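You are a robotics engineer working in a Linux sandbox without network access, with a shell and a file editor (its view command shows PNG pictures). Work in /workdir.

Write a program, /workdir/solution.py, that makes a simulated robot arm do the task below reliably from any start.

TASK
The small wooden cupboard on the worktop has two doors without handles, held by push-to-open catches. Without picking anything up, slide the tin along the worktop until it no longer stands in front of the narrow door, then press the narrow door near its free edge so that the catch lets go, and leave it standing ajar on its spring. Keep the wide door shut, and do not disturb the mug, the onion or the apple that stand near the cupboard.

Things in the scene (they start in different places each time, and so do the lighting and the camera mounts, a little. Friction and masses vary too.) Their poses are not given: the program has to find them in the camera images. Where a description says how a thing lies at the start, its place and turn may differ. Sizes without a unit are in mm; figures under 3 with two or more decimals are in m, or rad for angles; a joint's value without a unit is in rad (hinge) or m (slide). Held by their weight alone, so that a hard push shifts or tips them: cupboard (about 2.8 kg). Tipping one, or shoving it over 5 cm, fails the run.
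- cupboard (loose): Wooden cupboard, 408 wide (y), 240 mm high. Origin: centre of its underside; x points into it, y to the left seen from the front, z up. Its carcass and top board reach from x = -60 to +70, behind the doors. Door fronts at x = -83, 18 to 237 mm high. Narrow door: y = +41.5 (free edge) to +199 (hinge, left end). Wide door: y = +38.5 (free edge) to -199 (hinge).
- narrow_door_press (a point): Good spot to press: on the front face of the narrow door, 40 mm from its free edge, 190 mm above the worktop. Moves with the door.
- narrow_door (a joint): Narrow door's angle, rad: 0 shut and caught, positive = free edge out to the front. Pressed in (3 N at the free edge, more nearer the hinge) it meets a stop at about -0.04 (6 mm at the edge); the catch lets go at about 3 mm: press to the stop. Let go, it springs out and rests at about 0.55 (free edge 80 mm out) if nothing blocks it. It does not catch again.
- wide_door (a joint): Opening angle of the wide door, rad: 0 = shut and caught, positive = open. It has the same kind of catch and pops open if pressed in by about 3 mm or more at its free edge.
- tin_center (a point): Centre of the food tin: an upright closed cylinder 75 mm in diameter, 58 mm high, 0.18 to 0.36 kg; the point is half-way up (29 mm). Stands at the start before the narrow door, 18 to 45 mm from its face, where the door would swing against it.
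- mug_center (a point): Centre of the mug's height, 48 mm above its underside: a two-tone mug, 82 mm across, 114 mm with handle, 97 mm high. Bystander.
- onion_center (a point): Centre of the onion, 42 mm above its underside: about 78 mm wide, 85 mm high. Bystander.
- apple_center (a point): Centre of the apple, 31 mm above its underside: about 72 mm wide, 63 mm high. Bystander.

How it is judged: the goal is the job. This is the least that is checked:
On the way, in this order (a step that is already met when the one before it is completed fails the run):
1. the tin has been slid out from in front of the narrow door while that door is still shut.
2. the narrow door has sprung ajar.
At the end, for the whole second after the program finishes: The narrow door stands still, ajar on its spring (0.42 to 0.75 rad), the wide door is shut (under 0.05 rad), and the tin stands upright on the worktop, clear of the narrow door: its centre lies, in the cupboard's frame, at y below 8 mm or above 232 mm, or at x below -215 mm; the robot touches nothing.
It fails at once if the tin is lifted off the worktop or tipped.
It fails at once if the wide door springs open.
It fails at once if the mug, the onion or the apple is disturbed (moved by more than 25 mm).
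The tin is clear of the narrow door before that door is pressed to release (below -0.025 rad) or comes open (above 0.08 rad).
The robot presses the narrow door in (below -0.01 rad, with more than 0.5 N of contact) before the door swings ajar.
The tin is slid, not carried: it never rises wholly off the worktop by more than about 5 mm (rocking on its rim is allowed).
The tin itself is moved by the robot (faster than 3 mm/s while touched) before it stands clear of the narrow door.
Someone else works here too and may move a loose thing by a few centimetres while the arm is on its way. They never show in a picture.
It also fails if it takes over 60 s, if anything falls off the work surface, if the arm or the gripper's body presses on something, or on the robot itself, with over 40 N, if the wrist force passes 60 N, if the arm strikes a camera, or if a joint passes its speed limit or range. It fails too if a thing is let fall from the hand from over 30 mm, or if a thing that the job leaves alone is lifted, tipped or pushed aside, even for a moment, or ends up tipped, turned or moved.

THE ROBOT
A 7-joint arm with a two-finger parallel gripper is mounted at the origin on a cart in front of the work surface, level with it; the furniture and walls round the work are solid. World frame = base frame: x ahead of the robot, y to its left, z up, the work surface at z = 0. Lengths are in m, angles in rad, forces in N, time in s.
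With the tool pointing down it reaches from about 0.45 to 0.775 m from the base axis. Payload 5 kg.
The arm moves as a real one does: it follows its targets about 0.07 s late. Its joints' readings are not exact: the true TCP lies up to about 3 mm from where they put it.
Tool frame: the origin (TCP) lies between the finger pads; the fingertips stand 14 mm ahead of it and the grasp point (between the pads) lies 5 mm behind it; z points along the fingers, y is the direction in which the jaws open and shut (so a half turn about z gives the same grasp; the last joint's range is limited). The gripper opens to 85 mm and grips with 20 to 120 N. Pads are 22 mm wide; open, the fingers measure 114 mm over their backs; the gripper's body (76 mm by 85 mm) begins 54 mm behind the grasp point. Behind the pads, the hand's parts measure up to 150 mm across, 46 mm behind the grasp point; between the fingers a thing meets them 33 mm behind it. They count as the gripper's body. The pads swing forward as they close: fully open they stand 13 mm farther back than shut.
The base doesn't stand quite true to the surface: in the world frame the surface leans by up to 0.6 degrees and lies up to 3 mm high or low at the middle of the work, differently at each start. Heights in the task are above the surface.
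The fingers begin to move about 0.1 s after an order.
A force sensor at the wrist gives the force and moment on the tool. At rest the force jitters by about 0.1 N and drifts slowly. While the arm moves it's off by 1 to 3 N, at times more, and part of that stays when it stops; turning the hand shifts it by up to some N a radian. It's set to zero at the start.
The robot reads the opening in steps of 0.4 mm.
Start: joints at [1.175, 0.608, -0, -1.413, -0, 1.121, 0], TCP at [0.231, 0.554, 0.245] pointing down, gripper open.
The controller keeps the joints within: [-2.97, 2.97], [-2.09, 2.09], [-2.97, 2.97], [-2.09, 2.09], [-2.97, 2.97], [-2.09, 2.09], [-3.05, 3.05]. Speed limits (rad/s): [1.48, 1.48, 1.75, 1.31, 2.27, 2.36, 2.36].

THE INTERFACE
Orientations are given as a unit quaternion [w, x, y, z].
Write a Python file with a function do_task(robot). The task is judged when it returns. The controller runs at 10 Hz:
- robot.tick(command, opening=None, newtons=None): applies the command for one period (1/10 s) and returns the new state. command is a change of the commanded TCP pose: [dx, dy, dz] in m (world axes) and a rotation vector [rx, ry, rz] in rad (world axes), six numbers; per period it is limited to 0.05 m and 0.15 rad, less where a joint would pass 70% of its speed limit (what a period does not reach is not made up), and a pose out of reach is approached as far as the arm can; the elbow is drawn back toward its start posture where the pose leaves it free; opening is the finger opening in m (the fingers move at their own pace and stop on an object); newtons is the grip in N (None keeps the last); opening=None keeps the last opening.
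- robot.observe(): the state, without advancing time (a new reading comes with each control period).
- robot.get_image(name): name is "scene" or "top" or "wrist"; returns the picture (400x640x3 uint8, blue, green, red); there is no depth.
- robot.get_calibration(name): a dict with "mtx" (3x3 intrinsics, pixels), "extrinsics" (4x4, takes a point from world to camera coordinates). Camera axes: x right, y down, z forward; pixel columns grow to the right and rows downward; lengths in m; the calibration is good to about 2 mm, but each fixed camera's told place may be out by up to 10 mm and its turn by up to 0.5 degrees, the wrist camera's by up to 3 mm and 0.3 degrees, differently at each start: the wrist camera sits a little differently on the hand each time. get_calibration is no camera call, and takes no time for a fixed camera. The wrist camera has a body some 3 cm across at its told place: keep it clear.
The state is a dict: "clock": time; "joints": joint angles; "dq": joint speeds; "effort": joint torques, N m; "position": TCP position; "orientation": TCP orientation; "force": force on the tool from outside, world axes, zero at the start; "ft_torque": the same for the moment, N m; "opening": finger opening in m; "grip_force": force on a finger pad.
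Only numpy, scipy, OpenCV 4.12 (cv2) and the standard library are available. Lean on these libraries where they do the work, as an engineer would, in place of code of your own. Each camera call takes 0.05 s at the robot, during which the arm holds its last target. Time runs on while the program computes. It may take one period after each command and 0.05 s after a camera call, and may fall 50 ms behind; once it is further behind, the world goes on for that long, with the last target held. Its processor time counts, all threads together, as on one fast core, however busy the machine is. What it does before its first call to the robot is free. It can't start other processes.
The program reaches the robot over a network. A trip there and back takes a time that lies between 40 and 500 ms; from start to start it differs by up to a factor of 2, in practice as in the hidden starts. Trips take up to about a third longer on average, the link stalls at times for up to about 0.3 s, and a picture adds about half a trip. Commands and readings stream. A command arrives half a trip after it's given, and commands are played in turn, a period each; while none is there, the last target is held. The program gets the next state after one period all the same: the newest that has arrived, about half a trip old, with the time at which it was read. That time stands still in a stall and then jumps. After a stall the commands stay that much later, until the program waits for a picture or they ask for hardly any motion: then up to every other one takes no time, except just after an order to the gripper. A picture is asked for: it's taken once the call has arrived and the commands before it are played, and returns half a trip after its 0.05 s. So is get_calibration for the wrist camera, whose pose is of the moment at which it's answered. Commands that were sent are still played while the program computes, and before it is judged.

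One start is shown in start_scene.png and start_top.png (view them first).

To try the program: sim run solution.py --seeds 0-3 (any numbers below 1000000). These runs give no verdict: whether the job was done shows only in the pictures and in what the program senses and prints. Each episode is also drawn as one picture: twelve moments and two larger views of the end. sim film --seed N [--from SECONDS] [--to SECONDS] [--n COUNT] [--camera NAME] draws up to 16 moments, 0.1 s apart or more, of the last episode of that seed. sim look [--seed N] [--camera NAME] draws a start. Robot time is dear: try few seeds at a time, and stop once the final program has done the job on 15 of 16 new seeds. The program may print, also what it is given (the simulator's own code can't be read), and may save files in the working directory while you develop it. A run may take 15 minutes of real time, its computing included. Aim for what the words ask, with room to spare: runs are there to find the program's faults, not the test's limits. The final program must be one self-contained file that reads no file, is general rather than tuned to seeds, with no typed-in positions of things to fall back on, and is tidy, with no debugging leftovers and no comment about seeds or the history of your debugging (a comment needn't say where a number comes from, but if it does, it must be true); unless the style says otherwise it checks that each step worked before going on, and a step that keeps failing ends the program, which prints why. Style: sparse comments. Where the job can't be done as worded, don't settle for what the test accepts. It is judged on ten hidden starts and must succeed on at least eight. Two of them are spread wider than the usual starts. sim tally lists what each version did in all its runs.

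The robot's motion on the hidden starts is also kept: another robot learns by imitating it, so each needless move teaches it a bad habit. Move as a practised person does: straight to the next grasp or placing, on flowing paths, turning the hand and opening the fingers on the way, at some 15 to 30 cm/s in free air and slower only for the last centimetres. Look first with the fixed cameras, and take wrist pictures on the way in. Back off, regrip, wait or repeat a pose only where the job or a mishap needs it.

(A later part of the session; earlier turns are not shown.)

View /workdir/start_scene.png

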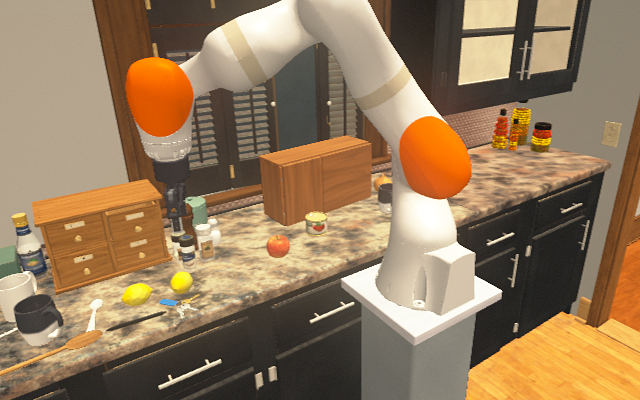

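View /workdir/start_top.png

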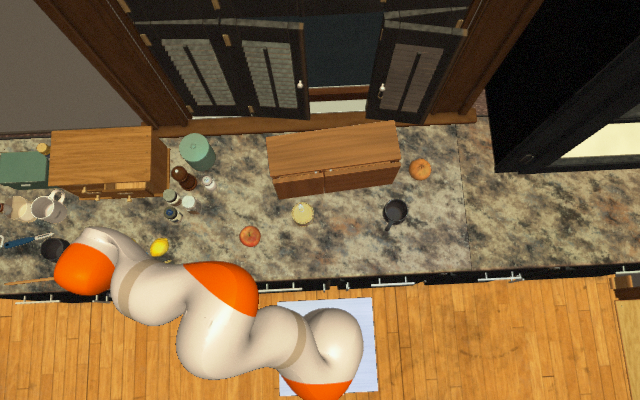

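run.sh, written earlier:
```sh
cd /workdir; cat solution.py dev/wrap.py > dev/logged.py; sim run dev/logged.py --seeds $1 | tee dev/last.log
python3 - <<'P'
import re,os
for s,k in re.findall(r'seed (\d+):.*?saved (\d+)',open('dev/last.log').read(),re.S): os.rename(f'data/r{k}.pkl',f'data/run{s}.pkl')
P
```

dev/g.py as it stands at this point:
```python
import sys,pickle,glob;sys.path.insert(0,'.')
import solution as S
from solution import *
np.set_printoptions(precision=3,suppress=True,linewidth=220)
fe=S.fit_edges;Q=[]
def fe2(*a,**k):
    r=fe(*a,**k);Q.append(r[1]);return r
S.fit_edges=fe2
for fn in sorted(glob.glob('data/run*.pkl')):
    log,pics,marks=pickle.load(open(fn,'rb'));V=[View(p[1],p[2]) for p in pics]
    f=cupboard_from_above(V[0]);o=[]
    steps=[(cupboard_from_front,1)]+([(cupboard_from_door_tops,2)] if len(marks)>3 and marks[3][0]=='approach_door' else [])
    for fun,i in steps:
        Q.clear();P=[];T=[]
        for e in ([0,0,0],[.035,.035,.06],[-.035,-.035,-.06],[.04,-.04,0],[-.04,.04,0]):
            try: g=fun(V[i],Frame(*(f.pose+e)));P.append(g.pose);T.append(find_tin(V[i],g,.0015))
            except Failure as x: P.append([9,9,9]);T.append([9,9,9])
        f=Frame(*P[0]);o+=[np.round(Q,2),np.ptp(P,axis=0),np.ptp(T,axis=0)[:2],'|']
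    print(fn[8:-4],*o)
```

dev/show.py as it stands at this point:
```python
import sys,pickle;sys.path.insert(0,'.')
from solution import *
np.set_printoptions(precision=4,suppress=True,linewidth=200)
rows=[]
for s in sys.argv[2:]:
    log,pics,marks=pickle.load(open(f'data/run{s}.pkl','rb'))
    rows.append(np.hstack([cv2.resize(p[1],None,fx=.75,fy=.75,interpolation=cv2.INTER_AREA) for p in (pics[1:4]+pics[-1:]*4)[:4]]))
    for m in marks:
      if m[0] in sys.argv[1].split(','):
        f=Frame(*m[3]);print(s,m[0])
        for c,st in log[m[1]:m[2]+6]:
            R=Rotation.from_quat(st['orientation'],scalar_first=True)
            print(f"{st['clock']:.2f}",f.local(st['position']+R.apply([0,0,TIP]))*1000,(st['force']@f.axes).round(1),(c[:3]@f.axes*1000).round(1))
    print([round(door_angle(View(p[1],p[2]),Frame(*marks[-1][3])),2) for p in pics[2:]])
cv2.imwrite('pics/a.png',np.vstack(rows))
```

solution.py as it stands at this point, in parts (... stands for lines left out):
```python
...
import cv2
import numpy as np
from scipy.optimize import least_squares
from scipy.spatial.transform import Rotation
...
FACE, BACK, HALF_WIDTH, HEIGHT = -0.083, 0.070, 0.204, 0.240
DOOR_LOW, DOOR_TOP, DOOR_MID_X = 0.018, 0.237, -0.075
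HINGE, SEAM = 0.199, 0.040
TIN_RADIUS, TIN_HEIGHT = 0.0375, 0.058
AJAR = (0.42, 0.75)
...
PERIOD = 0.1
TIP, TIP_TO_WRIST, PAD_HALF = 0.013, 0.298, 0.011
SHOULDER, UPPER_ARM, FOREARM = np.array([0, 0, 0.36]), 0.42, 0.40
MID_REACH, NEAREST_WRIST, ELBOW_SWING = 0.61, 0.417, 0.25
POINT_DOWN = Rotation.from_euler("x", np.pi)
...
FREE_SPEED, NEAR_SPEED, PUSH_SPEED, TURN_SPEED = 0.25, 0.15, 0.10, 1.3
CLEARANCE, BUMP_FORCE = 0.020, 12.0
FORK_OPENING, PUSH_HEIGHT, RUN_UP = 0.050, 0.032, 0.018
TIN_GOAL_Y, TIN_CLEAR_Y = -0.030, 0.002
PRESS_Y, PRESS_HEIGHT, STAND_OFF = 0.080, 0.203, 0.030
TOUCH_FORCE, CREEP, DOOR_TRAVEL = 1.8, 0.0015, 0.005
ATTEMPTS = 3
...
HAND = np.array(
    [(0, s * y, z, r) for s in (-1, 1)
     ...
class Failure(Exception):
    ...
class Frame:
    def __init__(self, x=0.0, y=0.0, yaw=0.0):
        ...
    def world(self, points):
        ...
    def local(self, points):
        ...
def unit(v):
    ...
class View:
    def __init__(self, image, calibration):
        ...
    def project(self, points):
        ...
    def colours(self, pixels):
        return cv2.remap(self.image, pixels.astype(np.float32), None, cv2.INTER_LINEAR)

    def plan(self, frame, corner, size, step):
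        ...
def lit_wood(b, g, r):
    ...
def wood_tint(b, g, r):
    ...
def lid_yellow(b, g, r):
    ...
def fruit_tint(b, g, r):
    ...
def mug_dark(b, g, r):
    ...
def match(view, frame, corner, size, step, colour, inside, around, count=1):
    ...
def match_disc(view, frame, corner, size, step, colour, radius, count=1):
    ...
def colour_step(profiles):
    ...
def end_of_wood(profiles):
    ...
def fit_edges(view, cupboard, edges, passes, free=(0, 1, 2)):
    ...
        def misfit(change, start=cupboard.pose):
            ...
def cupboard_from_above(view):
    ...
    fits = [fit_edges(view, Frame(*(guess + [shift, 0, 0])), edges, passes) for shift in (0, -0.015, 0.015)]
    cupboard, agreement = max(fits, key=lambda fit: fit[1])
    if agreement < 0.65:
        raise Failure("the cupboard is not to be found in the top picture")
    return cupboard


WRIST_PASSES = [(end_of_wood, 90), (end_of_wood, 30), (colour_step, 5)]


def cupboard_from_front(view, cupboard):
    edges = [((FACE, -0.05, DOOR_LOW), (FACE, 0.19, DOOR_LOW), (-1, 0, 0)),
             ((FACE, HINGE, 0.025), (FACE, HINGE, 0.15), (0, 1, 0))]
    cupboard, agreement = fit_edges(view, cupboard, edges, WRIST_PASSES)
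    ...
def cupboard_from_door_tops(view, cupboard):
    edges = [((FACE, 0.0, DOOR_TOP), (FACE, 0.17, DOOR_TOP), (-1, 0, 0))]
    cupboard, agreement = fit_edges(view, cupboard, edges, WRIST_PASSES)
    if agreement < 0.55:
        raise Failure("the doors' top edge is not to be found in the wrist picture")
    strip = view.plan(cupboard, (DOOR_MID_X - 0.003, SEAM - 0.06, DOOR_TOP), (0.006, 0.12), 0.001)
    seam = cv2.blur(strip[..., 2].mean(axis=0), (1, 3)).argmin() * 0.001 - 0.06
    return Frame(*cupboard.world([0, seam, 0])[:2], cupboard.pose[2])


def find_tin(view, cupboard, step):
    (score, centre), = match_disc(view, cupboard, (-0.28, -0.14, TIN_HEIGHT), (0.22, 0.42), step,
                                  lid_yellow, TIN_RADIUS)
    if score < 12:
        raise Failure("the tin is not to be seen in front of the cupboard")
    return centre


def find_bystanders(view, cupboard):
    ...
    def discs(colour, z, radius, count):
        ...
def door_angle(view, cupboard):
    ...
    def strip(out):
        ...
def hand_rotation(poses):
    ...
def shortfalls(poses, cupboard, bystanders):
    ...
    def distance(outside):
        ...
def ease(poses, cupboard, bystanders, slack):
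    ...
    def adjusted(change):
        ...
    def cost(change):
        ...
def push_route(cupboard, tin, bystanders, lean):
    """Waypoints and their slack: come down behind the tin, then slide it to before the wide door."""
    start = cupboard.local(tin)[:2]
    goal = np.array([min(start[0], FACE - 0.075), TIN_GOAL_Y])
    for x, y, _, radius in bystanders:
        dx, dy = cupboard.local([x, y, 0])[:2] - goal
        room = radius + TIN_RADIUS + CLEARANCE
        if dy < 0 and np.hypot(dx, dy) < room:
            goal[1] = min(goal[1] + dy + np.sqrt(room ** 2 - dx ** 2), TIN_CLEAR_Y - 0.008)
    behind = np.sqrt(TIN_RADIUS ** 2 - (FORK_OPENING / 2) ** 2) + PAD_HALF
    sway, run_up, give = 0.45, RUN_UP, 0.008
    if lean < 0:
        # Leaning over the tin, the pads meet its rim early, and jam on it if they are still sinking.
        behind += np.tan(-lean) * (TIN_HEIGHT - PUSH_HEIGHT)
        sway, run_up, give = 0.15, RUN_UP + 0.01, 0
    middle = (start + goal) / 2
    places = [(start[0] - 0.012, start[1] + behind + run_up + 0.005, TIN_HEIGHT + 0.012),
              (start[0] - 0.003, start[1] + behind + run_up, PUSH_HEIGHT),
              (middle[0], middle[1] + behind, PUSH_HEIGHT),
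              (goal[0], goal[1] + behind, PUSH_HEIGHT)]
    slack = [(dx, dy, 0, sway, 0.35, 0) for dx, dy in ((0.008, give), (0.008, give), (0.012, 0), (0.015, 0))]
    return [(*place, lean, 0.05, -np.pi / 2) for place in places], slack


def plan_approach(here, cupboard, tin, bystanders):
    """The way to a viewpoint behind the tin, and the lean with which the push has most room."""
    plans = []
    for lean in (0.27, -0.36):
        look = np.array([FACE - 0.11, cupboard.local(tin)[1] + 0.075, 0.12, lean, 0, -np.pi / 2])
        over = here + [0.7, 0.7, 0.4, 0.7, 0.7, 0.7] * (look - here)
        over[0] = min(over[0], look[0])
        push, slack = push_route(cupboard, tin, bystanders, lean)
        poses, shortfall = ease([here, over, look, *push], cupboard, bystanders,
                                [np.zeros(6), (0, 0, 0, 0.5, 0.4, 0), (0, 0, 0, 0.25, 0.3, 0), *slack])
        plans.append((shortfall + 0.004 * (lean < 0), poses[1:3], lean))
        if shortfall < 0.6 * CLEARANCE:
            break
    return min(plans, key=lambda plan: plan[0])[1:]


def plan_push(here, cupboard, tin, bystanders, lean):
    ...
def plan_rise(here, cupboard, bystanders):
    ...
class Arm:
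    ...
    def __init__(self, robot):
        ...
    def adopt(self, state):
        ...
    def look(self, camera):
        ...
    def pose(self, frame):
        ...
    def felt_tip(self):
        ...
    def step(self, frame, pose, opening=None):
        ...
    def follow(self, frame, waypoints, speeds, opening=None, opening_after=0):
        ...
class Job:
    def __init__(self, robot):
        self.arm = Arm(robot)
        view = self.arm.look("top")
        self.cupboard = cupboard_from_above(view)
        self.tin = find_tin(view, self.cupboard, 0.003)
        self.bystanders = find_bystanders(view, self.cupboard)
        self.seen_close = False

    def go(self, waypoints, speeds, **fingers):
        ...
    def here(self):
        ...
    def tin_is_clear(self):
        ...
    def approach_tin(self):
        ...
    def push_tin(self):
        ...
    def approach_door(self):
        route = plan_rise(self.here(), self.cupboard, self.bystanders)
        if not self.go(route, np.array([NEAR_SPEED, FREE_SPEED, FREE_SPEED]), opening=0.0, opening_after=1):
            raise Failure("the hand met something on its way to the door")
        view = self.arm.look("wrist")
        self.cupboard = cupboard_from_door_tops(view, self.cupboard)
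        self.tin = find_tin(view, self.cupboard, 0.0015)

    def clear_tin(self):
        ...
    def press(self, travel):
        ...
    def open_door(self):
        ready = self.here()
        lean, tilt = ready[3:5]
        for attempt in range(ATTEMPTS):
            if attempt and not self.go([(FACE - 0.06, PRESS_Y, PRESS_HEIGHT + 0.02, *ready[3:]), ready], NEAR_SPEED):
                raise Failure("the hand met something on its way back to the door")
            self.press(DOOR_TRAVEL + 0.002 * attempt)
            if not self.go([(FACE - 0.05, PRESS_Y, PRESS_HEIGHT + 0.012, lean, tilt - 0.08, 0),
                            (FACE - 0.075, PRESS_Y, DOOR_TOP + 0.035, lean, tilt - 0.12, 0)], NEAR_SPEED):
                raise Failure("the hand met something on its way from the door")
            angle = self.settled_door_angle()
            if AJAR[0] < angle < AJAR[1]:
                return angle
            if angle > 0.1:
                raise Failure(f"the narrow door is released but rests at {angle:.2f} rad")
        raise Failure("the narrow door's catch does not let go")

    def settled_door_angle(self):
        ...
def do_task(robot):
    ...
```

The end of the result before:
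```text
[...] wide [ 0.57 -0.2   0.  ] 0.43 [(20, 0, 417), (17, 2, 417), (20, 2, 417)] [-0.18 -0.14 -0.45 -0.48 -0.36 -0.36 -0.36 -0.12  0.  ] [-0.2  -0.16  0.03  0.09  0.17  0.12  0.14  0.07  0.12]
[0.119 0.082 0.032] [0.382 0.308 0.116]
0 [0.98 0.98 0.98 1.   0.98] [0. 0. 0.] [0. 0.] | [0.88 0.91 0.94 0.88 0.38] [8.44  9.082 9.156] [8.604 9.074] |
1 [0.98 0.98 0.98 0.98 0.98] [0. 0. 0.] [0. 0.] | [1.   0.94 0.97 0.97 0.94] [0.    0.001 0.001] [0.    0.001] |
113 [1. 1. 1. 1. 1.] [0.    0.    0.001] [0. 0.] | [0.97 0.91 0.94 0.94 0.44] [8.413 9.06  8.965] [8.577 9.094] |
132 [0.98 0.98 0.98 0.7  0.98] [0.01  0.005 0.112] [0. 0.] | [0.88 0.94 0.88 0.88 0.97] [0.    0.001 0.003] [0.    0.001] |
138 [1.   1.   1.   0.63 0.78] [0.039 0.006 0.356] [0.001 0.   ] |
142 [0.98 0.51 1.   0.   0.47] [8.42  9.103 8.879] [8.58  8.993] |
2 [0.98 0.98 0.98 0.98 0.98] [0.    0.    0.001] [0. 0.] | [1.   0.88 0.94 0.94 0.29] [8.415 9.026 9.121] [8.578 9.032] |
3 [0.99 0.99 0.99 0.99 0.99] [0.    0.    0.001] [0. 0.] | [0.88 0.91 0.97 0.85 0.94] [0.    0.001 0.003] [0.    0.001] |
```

```bash
cd /workdir; python3 - <<'E'
s=open('solution.py').read()
s=s.replace("[(end_of_wood, 90), (end_of_wood, 30), (colour_step, 5)]","[(end_of_wood, 140), (end_of_wood, 70), (end_of_wood, 25), (colour_step, 5)]")
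s=s.replace("None, cv2.INTER_LINEAR)","None, cv2.INTER_LINEAR,\n                         borderMode=cv2.BORDER_REPLICATE)")
s=s.replace("for lean in (0.27, -0.36):","for lean in (0.32, -0.38):").replace("sway, run_up, give = 0.45,","sway, run_up, give = 0.36,")
s=s.replace("shortfall + 0.004 * (lean < 0)","shortfall + 0.002 * (lean < 0)").replace("shortfall < 0.6 * CLEARANCE","shortfall < CLEARANCE / 2")
s=s.replace("sway, run_up, give = 0.15,","sway, run_up, give = 0.17,")
open('solution.py','w').write(s)
E
python3 dev/f.py; python3 dev/g.py
```

```text
107 [ 0.593 -0.085  0.058] 0.435 [(20, 0, 417), (14, 2, 417), (14, 2, 417)] [0.22 0.32 0.33 0.4  0.42 0.37 0.39 0.13 0.  ] [-0.   -0.    0.07  0.12  0.06  0.03 -0.01  0.04  0.12]
113 [ 0.584 -0.065  0.019] 0.432 [(20, 0, 417), (7, 3, 417), (18, 2, 417)] [ 0.22  0.27  0.03 -0.01  0.47  0.51  0.55  0.2   0.  ] [-0.01 -0.11  0.06  0.06  0.11  0.04  0.03  0.04  0.12]
129 [ 0.59  -0.152  0.109] 0.432 [(20, 0, 415), (18, 2, 417), (20, 2, 417)] [-0.18 -0.35 -0.5  -0.55 -0.38 -0.38 -0.38 -0.13  0.  ] [-0.18 -0.12  0.06  0.13  0.18  0.12  0.14  0.07  0.12]
130 [ 0.564 -0.091 -0.035] 0.42 [(20, 0, 417), (14, 2, 417), (14, 2, 417)] [0.22 0.32 0.33 0.39 0.51 0.54 0.64 0.28 0.  ] [ 0.    0.01  0.12  0.17  0.06  0.   -0.   -0.01  0.12]
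138 [ 0.584 -0.122  0.122] 0.431 [(20, 0, 416), (12, 2, 416), (19, 12, 417)] [-0.26 -0.39 -0.47 -0.54 -0.38 -0.31 -0.31 -0.1   0.  ] [-0.19 -0.13  0.03  0.11  0.17  0.11  0.13  0.07  0.12]
142 [ 0.581 -0.102  0.129] 0.418 [(20, 0, 417), (10, 2, 415), (13, 2, 417)] [ 0.23  0.36  0.41  0.44  0.57  0.28  0.19  0.01 -0.  ] [-0.01 -0.08  0.02  0.05 -0.03 -0.08 -0.08  0.    0.12]
149 [ 0.59  -0.136  0.058] 0.436 [(20, 0, 417), (14, 2, 416), (17, 2, 417)] [ 0.22  0.35  0.43  0.53  0.47  0.3   0.26  0.08 -0.  ] [-0.01 -0.06  0.03  0.09  0.01  0.   -0.01  0.05  0.12]
wide [ 0.57 -0.15  0.2 ] 0.408 [(15, 12, 412), (17, 2, 417), (20, 2, 417)] [-0.54 -0.45 -0.54 -0.55 -0.38 -0.38 -0.38 -0.13 -0.  ] [-0.25 -0.14  0.03  0.09  0.18  0.12  0.14  0.07  0.12]
wide [ 0.59 -0.2   0.2 ] 0.438 [(20, 0, 408), (20, 2, 417), (20, 2, 417)] [-0.43 -0.4  -0.39 -0.4  -0.38 -0.38 -0.38 -0.13 -0.  ] [-0.2  -0.09  0.1   0.17  0.16  0.12  0.14  0.07  0.12]
wide [ 0.58 -0.05  0.2 ] 0.412 [(20, 0, 416), (12, 2, 417), (20, 2, 417)] [-0.43 -0.37 -0.51 -0.55 -0.46 -0.38 -0.39 -0.15 -0.  ] [-0.18 -0.15 -0.03  0.03  0.12  0.12  0.14  0.05  0.12]
wide [0.56 0.03 0.2 ] 0.406 [(20, 0, 417), (6, 13, 416), (6, 13, 416)] [0.23 0.33 0.43 0.32 0.63 0.54 0.62 0.32 0.  ] [-0.   -0.01  0.11  0.06  0.05 -0.07 -0.09 -0.05  0.12]
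wide [0.5  0.15 0.1 ] 0.419 [(20, 0, 417), (16, 2, 417), (16, 2, 417)] [0.22 0.32 0.31 0.22 0.35 0.45 0.47 0.17 0.  ] [0.   0.   0.1  0.17 0.16 0.04 0.06 0.06 0.12]
wide [ 0.49  0.1  -0.22] 0.439 [(20, 0, 417), (19, 2, 417), (19, 2, 417)] [ 0.22  0.32  0.31  0.22  0.31  0.36  0.36  0.12 -0.  ] [0.   0.   0.1  0.17 0.16 0.09 0.11 0.07 0.12]
wide [ 0.52 -0.05 -0.22] 0.408 [(20, 0, 417), (18, 2, 417), (18, 2, 417)] [0.22 0.32 0.31 0.22 0.42 0.56 0.59 0.24 0.01] [0.   0.   0.1  0.17 0.14 0.05 0.07 0.04 0.1 ]
wide [0.63 0.2  0.2 ] 0.538 [(20, 0, 417), (20, 7, 417), (20, 2, 417)] [0.22 0.32 0.31 0.22 0.31 0.32 0.32 0.11 0.  ] [0.   0.   0.1  0.18 0.16 0.13 0.14 0.07 0.12]
wide [ 0.57 -0.2   0.  ] 0.43 [(20, 0, 417), (16, 2, 417), (20, 2, 417)] [-0.18 -0.32 -0.46 -0.49 -0.38 -0.38 -0.38 -0.13  0.  ] [-0.22 -0.15  0.04  0.1   0.17  0.12  0.14  0.07  0.12]
[0.089 0.058 0.023] [0.186 0.124 0.066]
0 [0.98 0.98 0.98 0.98 0.98] [0.    0.    0.001] [0. 0.] | [0.91 0.91 0.94 0.97 0.88] [0.    0.001 0.003] [0.    0.001] |
1 [0.98 0.98 0.98 0.98 0.98] [0. 0. 0.] [0. 0.] | [1.   0.94 0.97 0.97 0.94] [0.    0.001 0.001] [0.    0.001] |
113 [1. 1. 1. 1. 1.] [0.    0.    0.001] [0. 0.] | [0.94 0.91 0.94 0.94 0.97] [0.    0.001 0.002] [0.001 0.001] |
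132 [0.98 0.98 0.98 0.98 0.98] [0.    0.    0.002] [0. 0.] | [0.88 0.94 0.88 0.88 0.97] [0.    0.001 0.002] [0.    0.001] |
138 [1. 1. 1. 1. 1.] [0.    0.    0.003] [0. 0.] |
142 [1.  1.  1.  0.  0.7] [8.479 9.103 9.263] [8.581 8.993] |
2 [0.98 0.98 0.98 0.98 0.98] [0.    0.    0.001] [0. 0.] | [1.   0.88 0.94 0.94 0.91] [0.001 0.001 0.004] [0.001 0.001] |
3 [0.99 0.99 0.99 0.99 0.99] [0. 0. 0.] [0. 0.] | [0.88 0.88 0.97 0.88 0.97] [0.    0.001 0.003] [0.    0.001] |
```

```bash
cd /workdir; bash dev/run.sh 129,138,142,6,7,8 | cut -c1-175 | grep -v -E "printed|saved|settled|drawn"
```

```text
seed 129: ran (13.19 s, 0.2 s of it while the program computed)
  peaks (forces smoothed over 0.04 s; joint_speed as a share of its limit): {'wrist_N': 8.26, 'joint_speed': 0.49}
    __init__      t=0.1 [ 0.588 -0.151  0.125] tin [ 0.426 -0.047] [-0.148  0.124] hand [-0.266  0.744  0.232  0.    -0.     1.05 ] F 0.0 None
    approach_tin  t=3.1 [ 0.592 -0.15   0.101] tin [ 0.434 -0.044] [-0.147  0.121] hand [-0.202  0.194  0.12  -0.354 -0.135 -1.549] F 3.0 None
    push_tin      t=6.0 [ 0.592 -0.15   0.101] tin [ 0.434 -0.044] [-0.147  0.121] hand [-0.159  0.019  0.032 -0.38   0.123 -1.571] F 2.2 True
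    approach_door t=8.3 [ 0.588 -0.146  0.12 ] tin [ 0.431 -0.193] [-0.162 -0.028] hand [-0.119  0.078  0.203  0.002  0.12  -0.019] F 1.8 None
    press         t=9.8 [ 0.588 -0.146  0.12 ] tin [ 0.431 -0.193] [-0.162 -0.028] hand [-0.085  0.08   0.203  0.002  0.12  -0.019] F 8.1 None
    Done: tin at y = -28 mm, narrow door at 0.53 rad.
seed 138: ran (12.69 s, 0.28 s of it while the program computed)
  peaks (forces smoothed over 0.04 s; joint_speed as a share of its limit): {'wrist_N': 5.17, 'joint_speed': 0.51}
    __init__      t=0.1 [ 0.588 -0.124  0.136] tin [ 0.429 -0.036] [-0.145  0.109] hand [-0.261  0.72   0.232  0.    -0.     1.039] F 0.0 None
    approach_tin  t=3.2 [ 0.588 -0.127  0.118] tin [ 0.432 -0.031] [-0.143  0.113] hand [-0.197  0.183  0.12  -0.376 -0.124 -1.554] F 4.0 None
    push_tin      t=6.1 [ 0.588 -0.127  0.118] tin [ 0.432 -0.031] [-0.143  0.113] hand [-0.16   0.019  0.032 -0.321  0.116 -1.571] F 2.5 True
    approach_door t=8.3 [ 0.587 -0.113  0.134] tin [ 0.432 -0.166] [-0.162 -0.032] hand [-0.124  0.068  0.203  0.002  0.12  -0.016] F 2.0 None
    press         t=9.6 [ 0.587 -0.113  0.134] tin [ 0.432 -0.166] [-0.162 -0.032] hand [-0.089  0.08   0.203  0.002  0.12  -0.016] F 5.4 None
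    Done: tin at y = -32 mm, narrow door at 0.54 rad.
seed 142: ran (12.87 s, 0.25 s of it while the program computed)
  peaks (forces smoothed over 0.04 s; joint_speed as a share of its limit): {'wrist_N': 6.51, 'joint_speed': 0.5}
    __init__      t=0.1 [ 0.575 -0.096  0.138] tin [0.411 0.012] [-0.148  0.13 ] hand [-0.252  0.691  0.232  0.    -0.     1.037] F 0.0 None
    approach_tin  t=3.0 [ 0.58  -0.103  0.119] tin [0.419 0.007] [-0.147  0.128] hand [-0.201  0.209  0.12  -0.395 -0.168 -1.553] F 3.3 None
    push_tin      t=6.0 [ 0.58  -0.103  0.119] tin [0.419 0.007] [-0.147  0.128] hand [-0.159  0.019  0.032 -0.383  0.123 -1.571] F 2.6 True
    approach_door t=8.3 [ 0.581 -0.099  0.143] tin [ 0.422 -0.149] [-0.165 -0.026] hand [-0.123  0.079  0.203  0.003  0.12  -0.025] F 2.5 None
    press         t=9.8 [ 0.581 -0.099  0.143] tin [ 0.422 -0.149] [-0.165 -0.026] hand [-0.086  0.08   0.203  0.003  0.12  -0.025] F 6.5 None
    Done: tin at y = -26 mm, narrow door at 0.53 rad.
seed 6: ran (12.62 s, 0.2 s of it while the program computed)
  peaks (forces smoothed over 0.04 s; joint_speed as a share of its limit): {'wrist_N': 5.51, 'joint_speed': 0.61}
    __init__      t=0.2 [ 0.604 -0.008 -0.032] tin [0.466 0.108] [-0.142  0.112] hand [-0.391  0.55   0.232  0.    -0.     1.207] F 0.0 None
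    approach_tin  t=3.0 [ 0.605 -0.006 -0.05 ] tin [0.468 0.114] [-0.144  0.114] hand [-0.197  0.181  0.12   0.32   0.014 -1.554] F 3.2 None
    push_tin      t=5.9 [ 0.605 -0.006 -0.05 ] tin [0.468 0.114] [-0.144  0.114] hand [-0.159  0.009  0.032  0.319  0.126 -1.571] F 2.2 True
    approach_door t=8.0 [ 0.604 -0.004 -0.032] tin [ 0.443 -0.025] [-0.16  -0.026] hand [-0.121  0.08   0.203  0.002  0.12  -0.018] F 2.2 None
    press         t=9.5 [ 0.604 -0.004 -0.032] tin [ 0.443 -0.025] [-0.16  -0.026] hand [-0.086  0.08   0.203  0.002  0.12  -0.018] F 5.8 None
    Done: tin at y = -26 mm, narrow door at 0.54 rad.
seed 7: ran (12.49 s, 0.15 s of it while the program computed)
  peaks (forces smoothed over 0.04 s; joint_speed as a share of its limit): {'wrist_N': 6.58, 'joint_speed': 0.61}
    __init__      t=0.1 [ 0.575  0.037 -0.081] tin [0.428 0.176] [-0.157  0.127] hand [-0.384  0.487  0.232  0.    -0.     1.256] F 0.0 None
    approach_tin  t=2.9 [ 0.575  0.037 -0.099] tin [0.43  0.181] [-0.159  0.128] hand [-0.197  0.198  0.12   0.32   0.006 -1.553] F 2.2 None
    push_tin      t=5.9 [ 0.575  0.037 -0.099] tin [0.43  0.181] [-0.159  0.128] hand [-0.16   0.009  0.032  0.32   0.12  -1.571] F 2.2 True
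    approach_door t=8.1 [ 0.572  0.042 -0.075] tin [0.413 0.029] [-0.157 -0.025] hand [-0.118  0.079  0.203  0.003  0.12  -0.025] F 1.9 None
    press         t=9.5 [ 0.572  0.042 -0.075] tin [0.413 0.029] [-0.157 -0.025] hand [-0.087  0.08   0.203  0.003  0.12  -0.025] F 6.9 None
    Done: tin at y = -24 mm, narrow door at 0.54 rad.
seed 8: ran (12.22 s, 0.19 s of it while the program computed)
  peaks (forces smoothed over 0.04 s; joint_speed as a share of its limit): {'wrist_N': 5.73, 'joint_speed': 0.67}
    __init__      t=0.1 [ 0.572 -0.005  0.088] tin [0.422 0.083] [-0.142  0.1  ] hand [-0.291  0.586  0.232  0.    -0.     1.087] F 0.0 None
    approach_tin  t=2.8 [0.572 0.001 0.071] tin [0.422 0.09 ] [-0.144  0.1  ] hand [-0.196  0.167  0.12   0.32   0.01  -1.556] F 2.7 None
    push_tin      t=5.5 [0.572 0.001 0.071] tin [0.422 0.09 ] [-0.144  0.1  ] hand [-0.166  0.009  0.032  0.47   0.018 -1.571] F 3.5 True
    approach_door t=7.8 [0.57  0.007 0.087] tin [ 0.409 -0.033] [-0.165 -0.026] hand [-0.121  0.076  0.203  0.003  0.12  -0.016] F 3.3 None
    press         t=9.2 [0.57  0.007 0.087] tin [ 0.409 -0.033] [-0.165 -0.026] hand [-0.087  0.08   0.203  0.003  0.12  -0.016] F 5.6 None
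    Done: tin at y = -26 mm, narrow door at 0.53 rad.
6 run
```

```bash
cd /workdir; cat > dev/h.py <<'E'
import sys,pickle,glob;sys.path.insert(0,'.')
from solution import *
np.set_printoptions(precision=3,suppress=True,linewidth=220)
rows=[]
for fn in (sorted(glob.glob('data/run*.pkl')) if len(sys.argv)<2 else [f'data/run{s}.pkl' for s in sys.argv[1:]]):
    log,pics,marks=pickle.load(open(fn,'rb'));V=[View(p[1],p[2]) for p in pics]
    f=Frame(*marks[0][3]);g=Frame(*marks[-1][3]);h=Frame(*marks[1][3]);o=[]
    for x,y,z,r in find_bystanders(V[0],f):
        if r>.06: continue
        l=f.local([x,y,0]);mug=z>.09
        (sc,c),=match_disc(V[-1],g,(l[0]-.11,l[1]-.11,.07 if mug else .04),(.19,.22),.002,mug_dark if mug else fruit_tint,.04)
        o.append(('M' if mug else 'F',l[:2].round(2).tolist(),((g.local(c)-l)[:2]*1000).round().tolist()))
    print(fn[8:-4],*o)
    st=V[2].plan(h,(-.09,-.02,DOOR_TOP),(.03,.12),.0005)
    pr=V[2].plan(h,(DOOR_MID_X-.003,-.02,DOOR_TOP),(.006,.12),.0005)[...,2].mean(0)
    pl=np.zeros((100,240,3),np.float32);cv2.polylines(pl,[np.c_[np.arange(240),100-pr/2.6].astype(np.int32)],False,(255,255,255))
    cv2.putText(pl,fn[8:-4],(5,90),0,.5,(0,255,0));rows.append(np.vstack([st,pl]))
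rows+=[rows[0]*0]*(-len(rows)%5)
cv2.imwrite('pics/a.png',np.vstack([np.hstack(rows[i:i+5]) for i in range(0,len(rows),5)]).astype(np.uint8))
E
python3 dev/h.py
```

View /workdir/pics/a.png

```text
0 ('F', [-0.19, -0.16], [-2.0, 6.0]) ('F', [-0.19, 0.29], [4.0, 4.0])
1 ('F', [-0.21, 0.31], [4.0, 0.0]) ('M', [-0.21, -0.19], [-14.0, -22.0])
113 ('F', [-0.21, -0.17], [0.0, 0.0]) ('M', [-0.22, 0.28], [-8.0, 24.0])
129 ('F', [-0.19, -0.18], [2.0, 4.0]) ('F', [-0.22, 0.31], [4.0, 0.0])
132 ('F', [-0.22, 0.32], [8.0, 0.0]) ('F', [-0.18, -0.18], [-0.0, -0.0])
138 ('F', [-0.22, 0.3], [6.0, 0.0]) ('M', [-0.22, -0.16], [-10.0, -22.0])
142 ('F', [-0.22, 0.31], [6.0, -0.0]) ('M', [-0.19, -0.18], [-10.0, -24.0])
2 ('F', [-0.2, -0.17], [2.0, 2.0]) ('M', [-0.2, 0.32], [-8.0, 22.0])
3 ('F', [-0.2, 0.31], [6.0, 0.0]) ('M', [-0.21, -0.19], [-4.0, -18.0])
6 ('F', [-0.19, -0.19], [-2.0, 4.0]) ('M', [-0.21, 0.31], [-8.0, 32.0])
7 ('F', [-0.21, 0.3], [6.0, -0.0]) ('M', [-0.2, -0.17], [-8.0, -20.0])
8 ('F', [-0.22, 0.3], [4.0, -4.0]) ('M', [-0.22, -0.16], [-10.0, -22.0])
```

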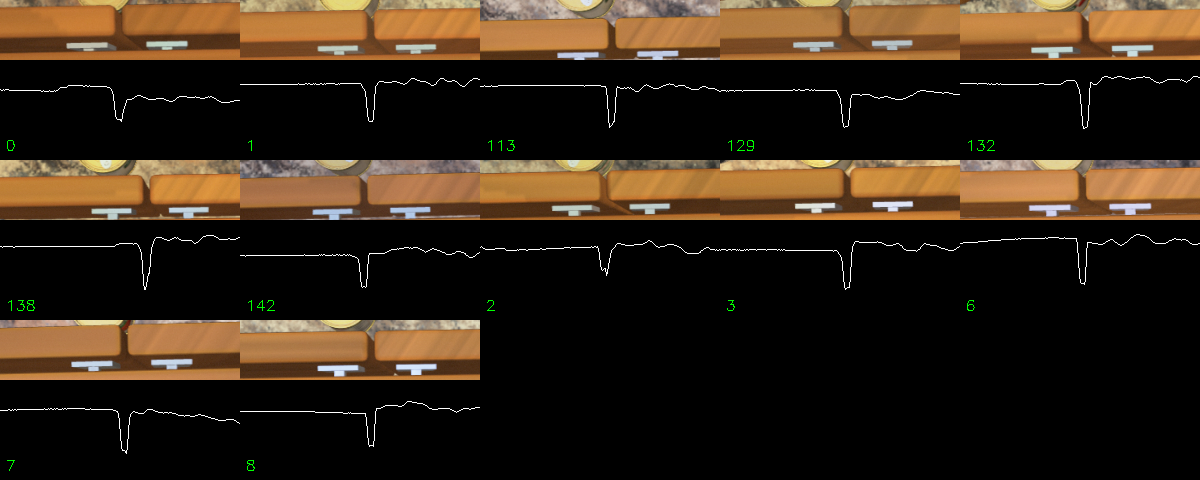

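```bash
cd /workdir; for s in 0 1 2 3 6 7 8 113 132; do sim film --seed $s --from 2.9 --to 4.1 --n 4 --camera wrist; done | sed 's/picture: //' > dev/l.txt; python3 - <<'E'
import cv2,numpy as np
I=[cv2.imread(f.strip()) for f in open('dev/l.txt')];print(I[0].shape)
I=[cv2.resize(i,None,fx=640/i.shape[1],fy=640/i.shape[1],interpolation=cv2.INTER_AREA) for i in I]
cv2.imwrite('pics/a.png',np.vstack([np.hstack(I[i:i+3]) for i in (0,3,6)]))
E
```

View /workdir/pics/a.png

```text
(900, 1200, 3)
```

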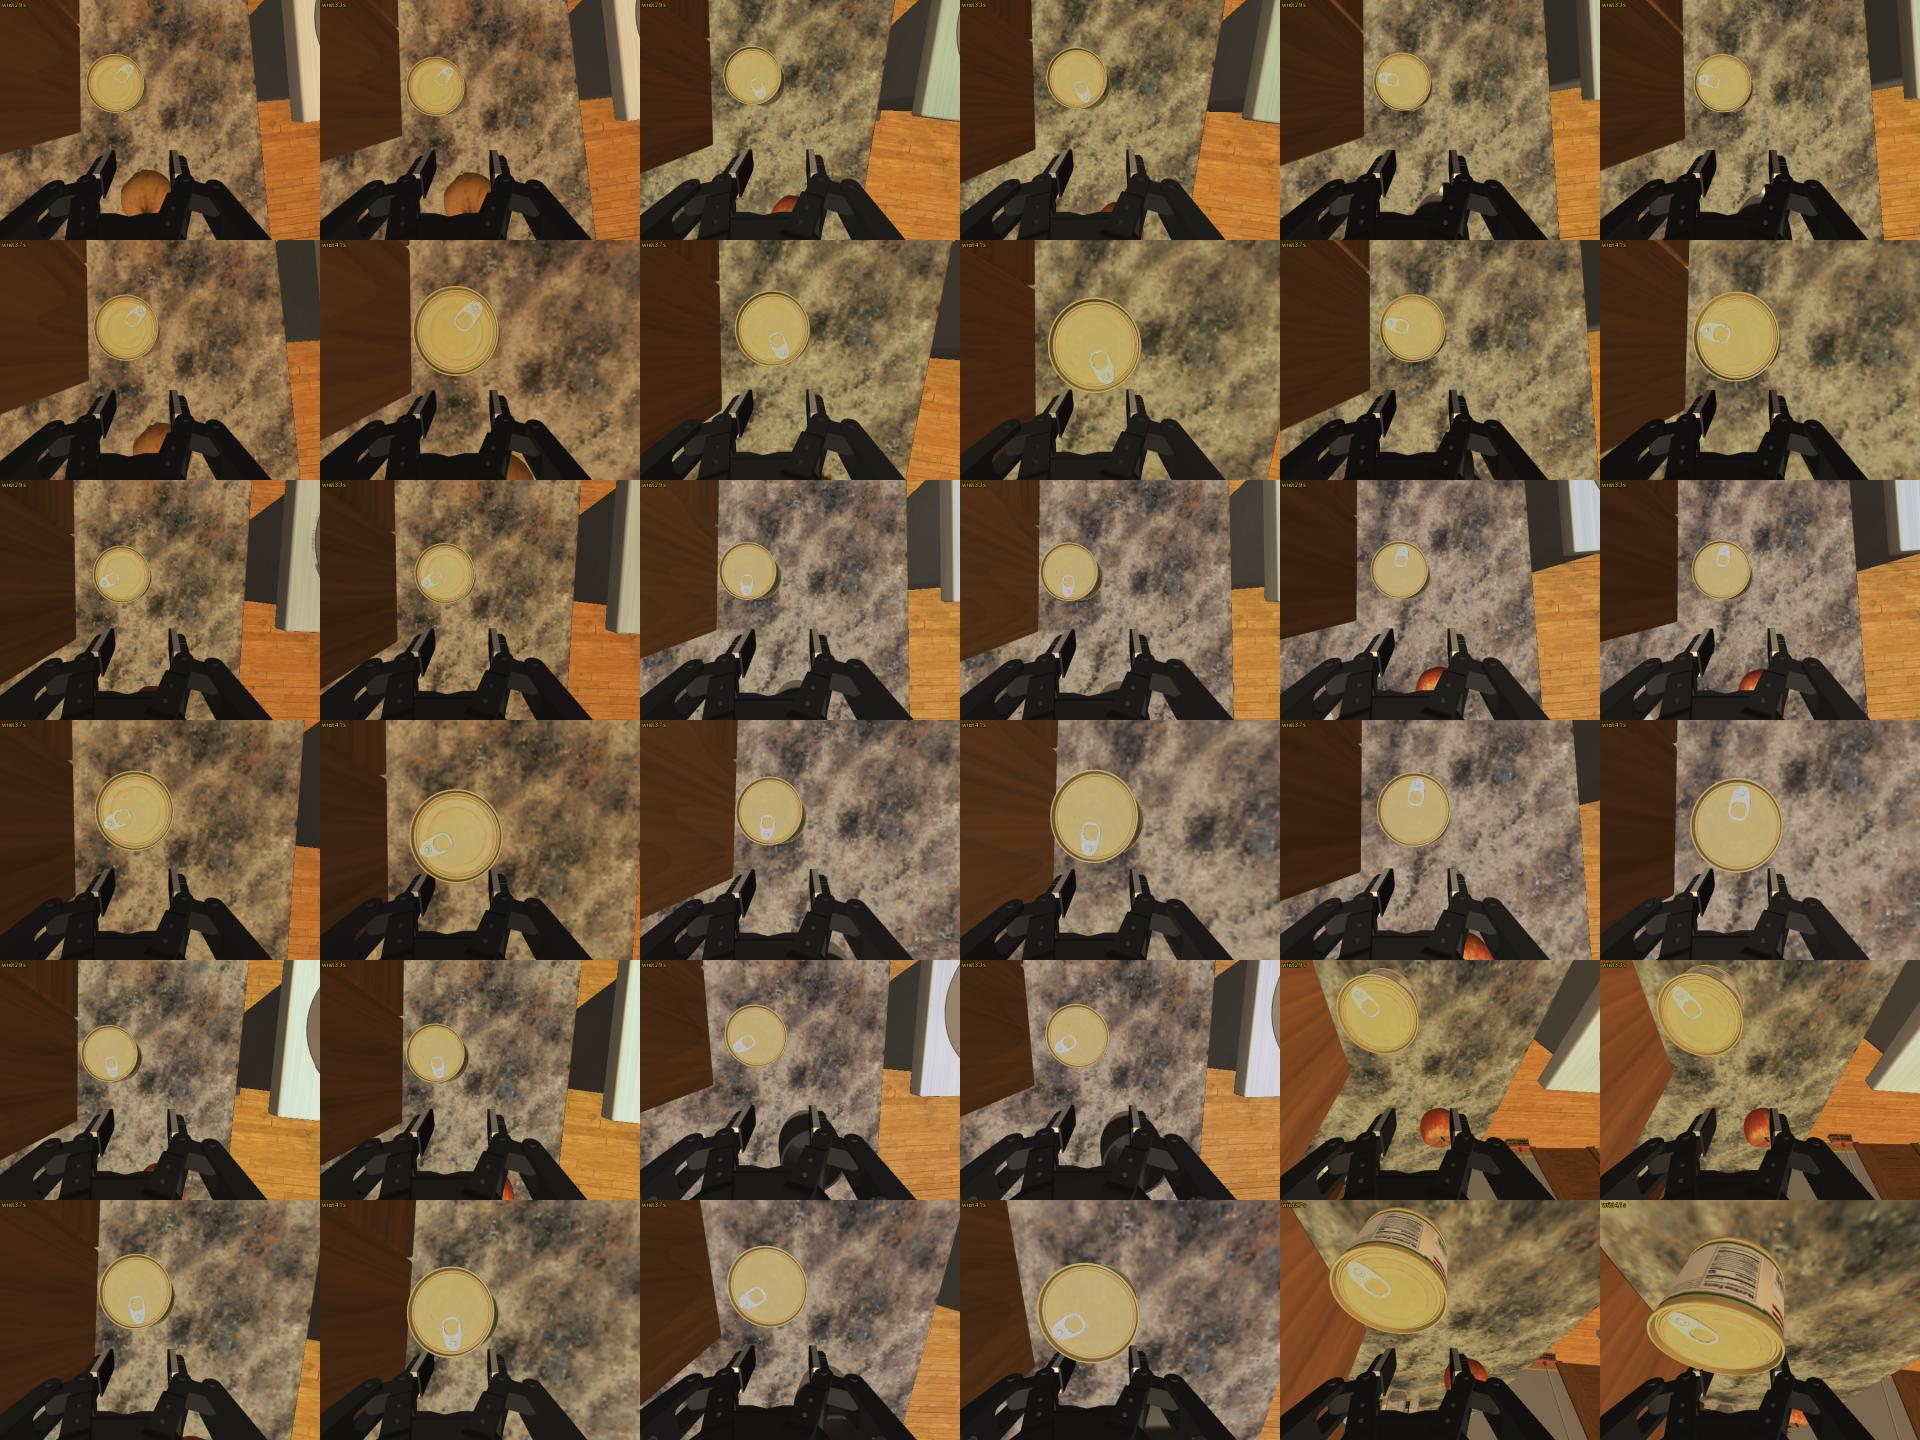

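```bash
cd /workdir; python3 - <<'E'
s=open('solution.py').read()
def sub(a,b,new):
    global s
    i=s.index(a);j=s.index(b,i);s=s[:i]+new+s[j:]
def rep(a,b):
    global s
    assert a in s,a
    s=s.replace(a,b)
sub("    seam = cv2.blur","def find_tin",'''    red = cv2.blur(strip[..., 2].mean(axis=0), (1, 3))
    dip = cv2.morphologyEx(red, cv2.MORPH_BLACKHAT, np.ones((11, 1))).ravel()
    seam = dip.argmax() * 0.001 - 0.06 if dip.max() > 0.1 * np.median(red) else 0.0
    return Frame(*cupboard.world([0, seam, 0])[:2], cupboard.pose[2])


''')
rep("goal = np.array([min(start[0], FACE - 0.075), TIN_GOAL_Y])","start[0] = np.clip(FACE - 0.057, start[0] - 0.007, start[0])\n    goal = np.array([np.clip(start[0], FACE - 0.092, FACE - 0.075), TIN_GOAL_Y])")
rep('''its way to the door")
        view = self.arm.look("wrist")''','''its way to the door")
        self.look_down_on_doors()

    def look_down_on_doors(self):
        view = self.arm.look("wrist")''')
sub("            if attempt and not self.go(","            self.press(DOOR",'''            if attempt:
                if not self.go([(FACE - 0.06, PRESS_Y, PRESS_HEIGHT + 0.02, *ready[3:]), ready], NEAR_SPEED):
                    raise Failure("the hand met something on its way back to the door")
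                self.look_down_on_doors()
''')
rep("        self.seen_close = False\n","        self.seen_close, self.lean = False, None\n")
open('solution.py','w').write(s)
E
python3 dev/g.py | cut -c1-170 | head -5
cat > dev/fault.py <<'E'

_init=Job.__init__;_press=Job.press;_pp=plan_push;_n={'push':0,'press':0}
def _i(self,robot):
    _init(self,robot)
    k=int(abs(robot.get_calibration('top')['extrinsics'][0,3])*1e7)%100000
    self.mode=_n['mode']={50051:'tinleft',22675:'cup',33742:'short',99330:'shallow'}[k];print('FAULT',self.mode)
    if self.mode=='tinleft': self.tin=self.tin+[.015,-.04,0]
    if self.mode=='cup': self.cupboard=Frame(*(self.cupboard.pose+[.025,-.03,.06]))
def _p(self,t):
    _n['press']+=1
    return _press(self,.0 if self.mode=='shallow' and _n['press']==1 else t)
def plan_push(*a):
    r=_pp(*a);_n['push']+=1
    if _n['mode']=='short' and _n['push']==1: r[2,1]+=.035;r[3,1]+=.07
    return r
Job.__init__=_i;Job.press=_p
E
sed 's/cat solution.py dev\/wrap.py/cat solution.py dev\/fault.py dev\/wrap.py/' dev/run.sh > dev/runf.sh
sed -i 's/_press(self,.0 if self.mode==.shallow. and _n\[.press.\]==1 else t)/None if self.mode=="shallow" and _n["press"]==1 else _press(self,t)/' dev/fault.py
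bash dev/runf.sh 4,5,9,10 | cut -c1-175 | grep -v -E "printed|saved"
```

```text
0 [0.98 0.98 0.98 0.98 0.98] [0.    0.    0.001] [0. 0.] | [0.91 0.91 0.94 0.97 0.88] [0.    0.001 0.003] [0.    0.001] |
1 [0.98 0.98 0.98 0.98 0.98] [0. 0. 0.] [0. 0.] | [1.   0.94 0.97 0.97 0.94] [0.    0.001 0.001] [0.    0.001] |
113 [1. 1. 1. 1. 1.] [0.    0.    0.001] [0. 0.] | [0.94 0.91 0.94 0.94 0.97] [0.    0.001 0.002] [0.001 0.001] |
129 [1. 1. 1. 1. 1.] [0.    0.    0.002] [0.001 0.   ] | [0.97 0.94 0.94 0.94 0.94] [0.    0.001 0.001] [0.    0.001] |
132 [0.98 0.98 0.98 0.98 0.98] [0.    0.    0.002] [0. 0.] | [0.88 0.94 0.88 0.88 0.97] [0.    0.001 0.002] [0.    0.001] |
seed 4: ran (12.65 s, 0.11 s of it while the program computed)
  peaks (forces smoothed over 0.04 s; joint_speed as a share of its limit): {'wrist_N': 5.36, 'joint_speed': 0.6}
    FAULT tinleft
    __init__      t=0.1 [ 0.609 -0.041 -0.133] tin [0.487 0.035] [-0.131  0.059] hand [-0.453  0.539  0.232  0.    -0.     1.308] F 0.0 None
    approach_tin  t=3.1 [ 0.617 -0.062 -0.135] tin [0.483 0.071] [-0.151  0.113] hand [-0.204  0.153  0.12   0.32   0.012 -1.569] F 2.2 None
    push_tin      t=5.9 [ 0.617 -0.062 -0.135] tin [0.483 0.071] [-0.151  0.113] hand [-0.159  0.009  0.032  0.319  0.125 -1.571] F 3.4 True
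    approach_door t=8.2 [ 0.62  -0.041 -0.119] tin [ 0.457 -0.065] [-0.159 -0.043] hand [-0.123  0.061  0.203  0.002  0.12  -0.016] F 2.0 None
    press         t=9.6 [ 0.62  -0.041 -0.119] tin [ 0.457 -0.065] [-0.159 -0.043] hand [-0.088  0.08   0.203  0.002  0.12  -0.016] F 5.0 None
    settled_door_angle t=11.3 [ 0.62  -0.041 -0.119] tin [ 0.457 -0.065] [-0.159 -0.043] hand [-0.158  0.08   0.272  0.002  0.    -0.   ] F 1.1 0.5399999999999995
    Done: tin at y = -42 mm, narrow door at 0.54 rad.
seed 5: ran (11.95 s, 0.1 s of it while the program computed)
  peaks (forces smoothed over 0.04 s; joint_speed as a share of its limit): {'wrist_N': 7.52, 'joint_speed': 0.59}
    FAULT cup
    __init__      t=0.1 [ 0.572  0.062 -0.014] tin [0.392 0.2  ] [-0.182  0.136] hand [-0.348  0.487  0.232  0.    -0.     1.189] F 0.0 None
    approach_tin  t=2.9 [ 0.546  0.092 -0.083] tin [0.392 0.205] [-0.163  0.1  ] hand [-0.179  0.17   0.12   0.319  0.022 -1.505] F 2.1 None
    push_tin      t=5.4 [ 0.546  0.092 -0.083] tin [0.392 0.205] [-0.163  0.1  ] hand [-0.164  0.009  0.032  0.32   0.083 -1.571] F 2.2 True
    approach_door t=7.6 [ 0.549  0.097 -0.061] tin [0.385 0.08 ] [-0.163 -0.028] hand [-0.125  0.077  0.203  0.003  0.12  -0.022] F 1.8 None
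    press         t=8.9 [ 0.549  0.097 -0.061] tin [0.385 0.08 ] [-0.163 -0.028] hand [-0.089  0.08   0.203  0.003  0.12  -0.022] F 6.8 None
    settled_door_angle t=10.6 [ 0.549  0.097 -0.061] tin [0.385 0.08 ] [-0.163 -0.028] hand [-0.158  0.08   0.272  0.003  0.     0.   ] F 0.9 0.5279999999999995
    Done: tin at y = -28 mm, narrow door at 0.53 rad.
seed 9: ran (18.98 s, 0.17 s of it while the program computed)
  peaks (forces smoothed over 0.04 s; joint_speed as a share of its limit): {'wrist_N': 7.43, 'joint_speed': 0.7}
    FAULT short
    __init__      t=0.1 [ 0.621 -0.004  0.082] tin [0.463 0.113] [-0.148  0.13 ] hand [-0.343  0.588  0.232  0.    -0.     1.093] F 0.0 None
    approach_tin  t=2.8 [ 0.609 -0.008  0.073] tin [0.452 0.113] [-0.148  0.131] hand [-0.183  0.205  0.12   0.32   0.004 -1.562] F 1.8 None
    push_tin      t=5.1 [ 0.609 -0.008  0.073] tin [0.452 0.113] [-0.148  0.131] hand [-0.159  0.079  0.032  0.323  0.123 -1.571] F 2.6 True
    approach_door t=7.3 [ 0.611 -0.002  0.087] tin [0.45  0.024] [-0.159  0.04 ] hand [-0.125  0.077  0.203  0.002  0.12  -0.014] F 2.5 None
    approach_tin  t=9.1 [ 0.612 -0.045  0.074] tin [0.447 0.026] [-0.16   0.083] hand [-0.192  0.156  0.12   0.32   0.004 -1.559] F 2.2 None
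    push_tin      t=11.6 [ 0.612 -0.045  0.074] tin [0.447 0.026] [-0.16   0.083] hand [-0.161  0.009  0.032  0.328  0.104 -1.571] F 2.2 True
    approach_door t=13.8 [ 0.611 -0.003  0.088] tin [ 0.456 -0.082] [-0.162 -0.065] hand [-0.125  0.04   0.203  0.002  0.12  -0.013] F 2.4 None
    press         t=15.6 [ 0.611 -0.003  0.088] tin [ 0.456 -0.082] [-0.162 -0.065] hand [-0.087  0.08   0.203  0.002  0.12  -0.013] F 7.5 None
    settled_door_angle t=17.7 [ 0.611 -0.003  0.088] tin [ 0.456 -0.082] [-0.162 -0.065] hand [-0.158  0.08   0.272  0.002  0.     0.   ] F 0.9 0.5559999999999995
    Done: tin at y = -65 mm, narrow door at 0.56 rad.
seed 10: ran (15.41 s, 0.16 s of it while the program computed)
  peaks (forces smoothed over 0.04 s; joint_speed as a share of its limit): {'wrist_N': 6.23, 'joint_speed': 0.64}
    FAULT shallow
    __init__      t=0.1 [ 0.566 -0.06  -0.115] tin [0.426 0.042] [-0.151  0.085] hand [-0.403  0.571  0.232  0.    -0.     1.29 ] F 0.0 None
    approach_tin  t=3.0 [ 0.569 -0.064 -0.119] tin [0.428 0.037] [-0.153  0.083] hand [-0.198  0.163  0.12   0.32   0.004 -1.566] F 2.0 None
    push_tin      t=5.5 [ 0.569 -0.064 -0.119] tin [0.428 0.037] [-0.153  0.083] hand [-0.163  0.009  0.032  0.473  0.086 -1.571] F 2.3 True
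    approach_door t=7.8 [ 0.567 -0.058 -0.098] tin [ 0.404 -0.065] [-0.162 -0.023] hand [-0.119  0.077  0.203  0.003  0.12  -0.021] F 1.8 None
    press         t=7.8 [ 0.567 -0.058 -0.098] tin [ 0.404 -0.065] [-0.162 -0.023] hand [-0.119  0.077  0.203  0.003  0.12  -0.021] F 0.0 None
    settled_door_angle t=9.3 [ 0.567 -0.058 -0.098] tin [ 0.404 -0.065] [-0.162 -0.023] hand [-0.158  0.08   0.272  0.003  0.     0.   ] F 0.2 0.023999999999999945
    press         t=12.0 [ 0.567 -0.059 -0.105] tin [ 0.404 -0.065] [-0.162 -0.023] hand [-0.085  0.08   0.203  0.002  0.12  -0.014] F 5.8 None
    settled_door_angle t=14.1 [ 0.567 -0.059 -0.105] tin [ 0.404 -0.065] [-0.162 -0.023] hand [-0.158  0.08   0.272  0.003  0.     0.   ] F 0.5 0.5319999999999995
    Done: tin at y = -23 mm, narrow door at 0.53 rad.
seed 4 drawn, picture: /workdir/pics/film_32_4.png
seed 5 drawn, picture: /workdir/pics/film_32_5.png
seed 9 drawn, picture: /workdir/pics/film_32_9.png
seed 10 drawn, picture: /workdir/pics/film_32_10.png
4 run
```

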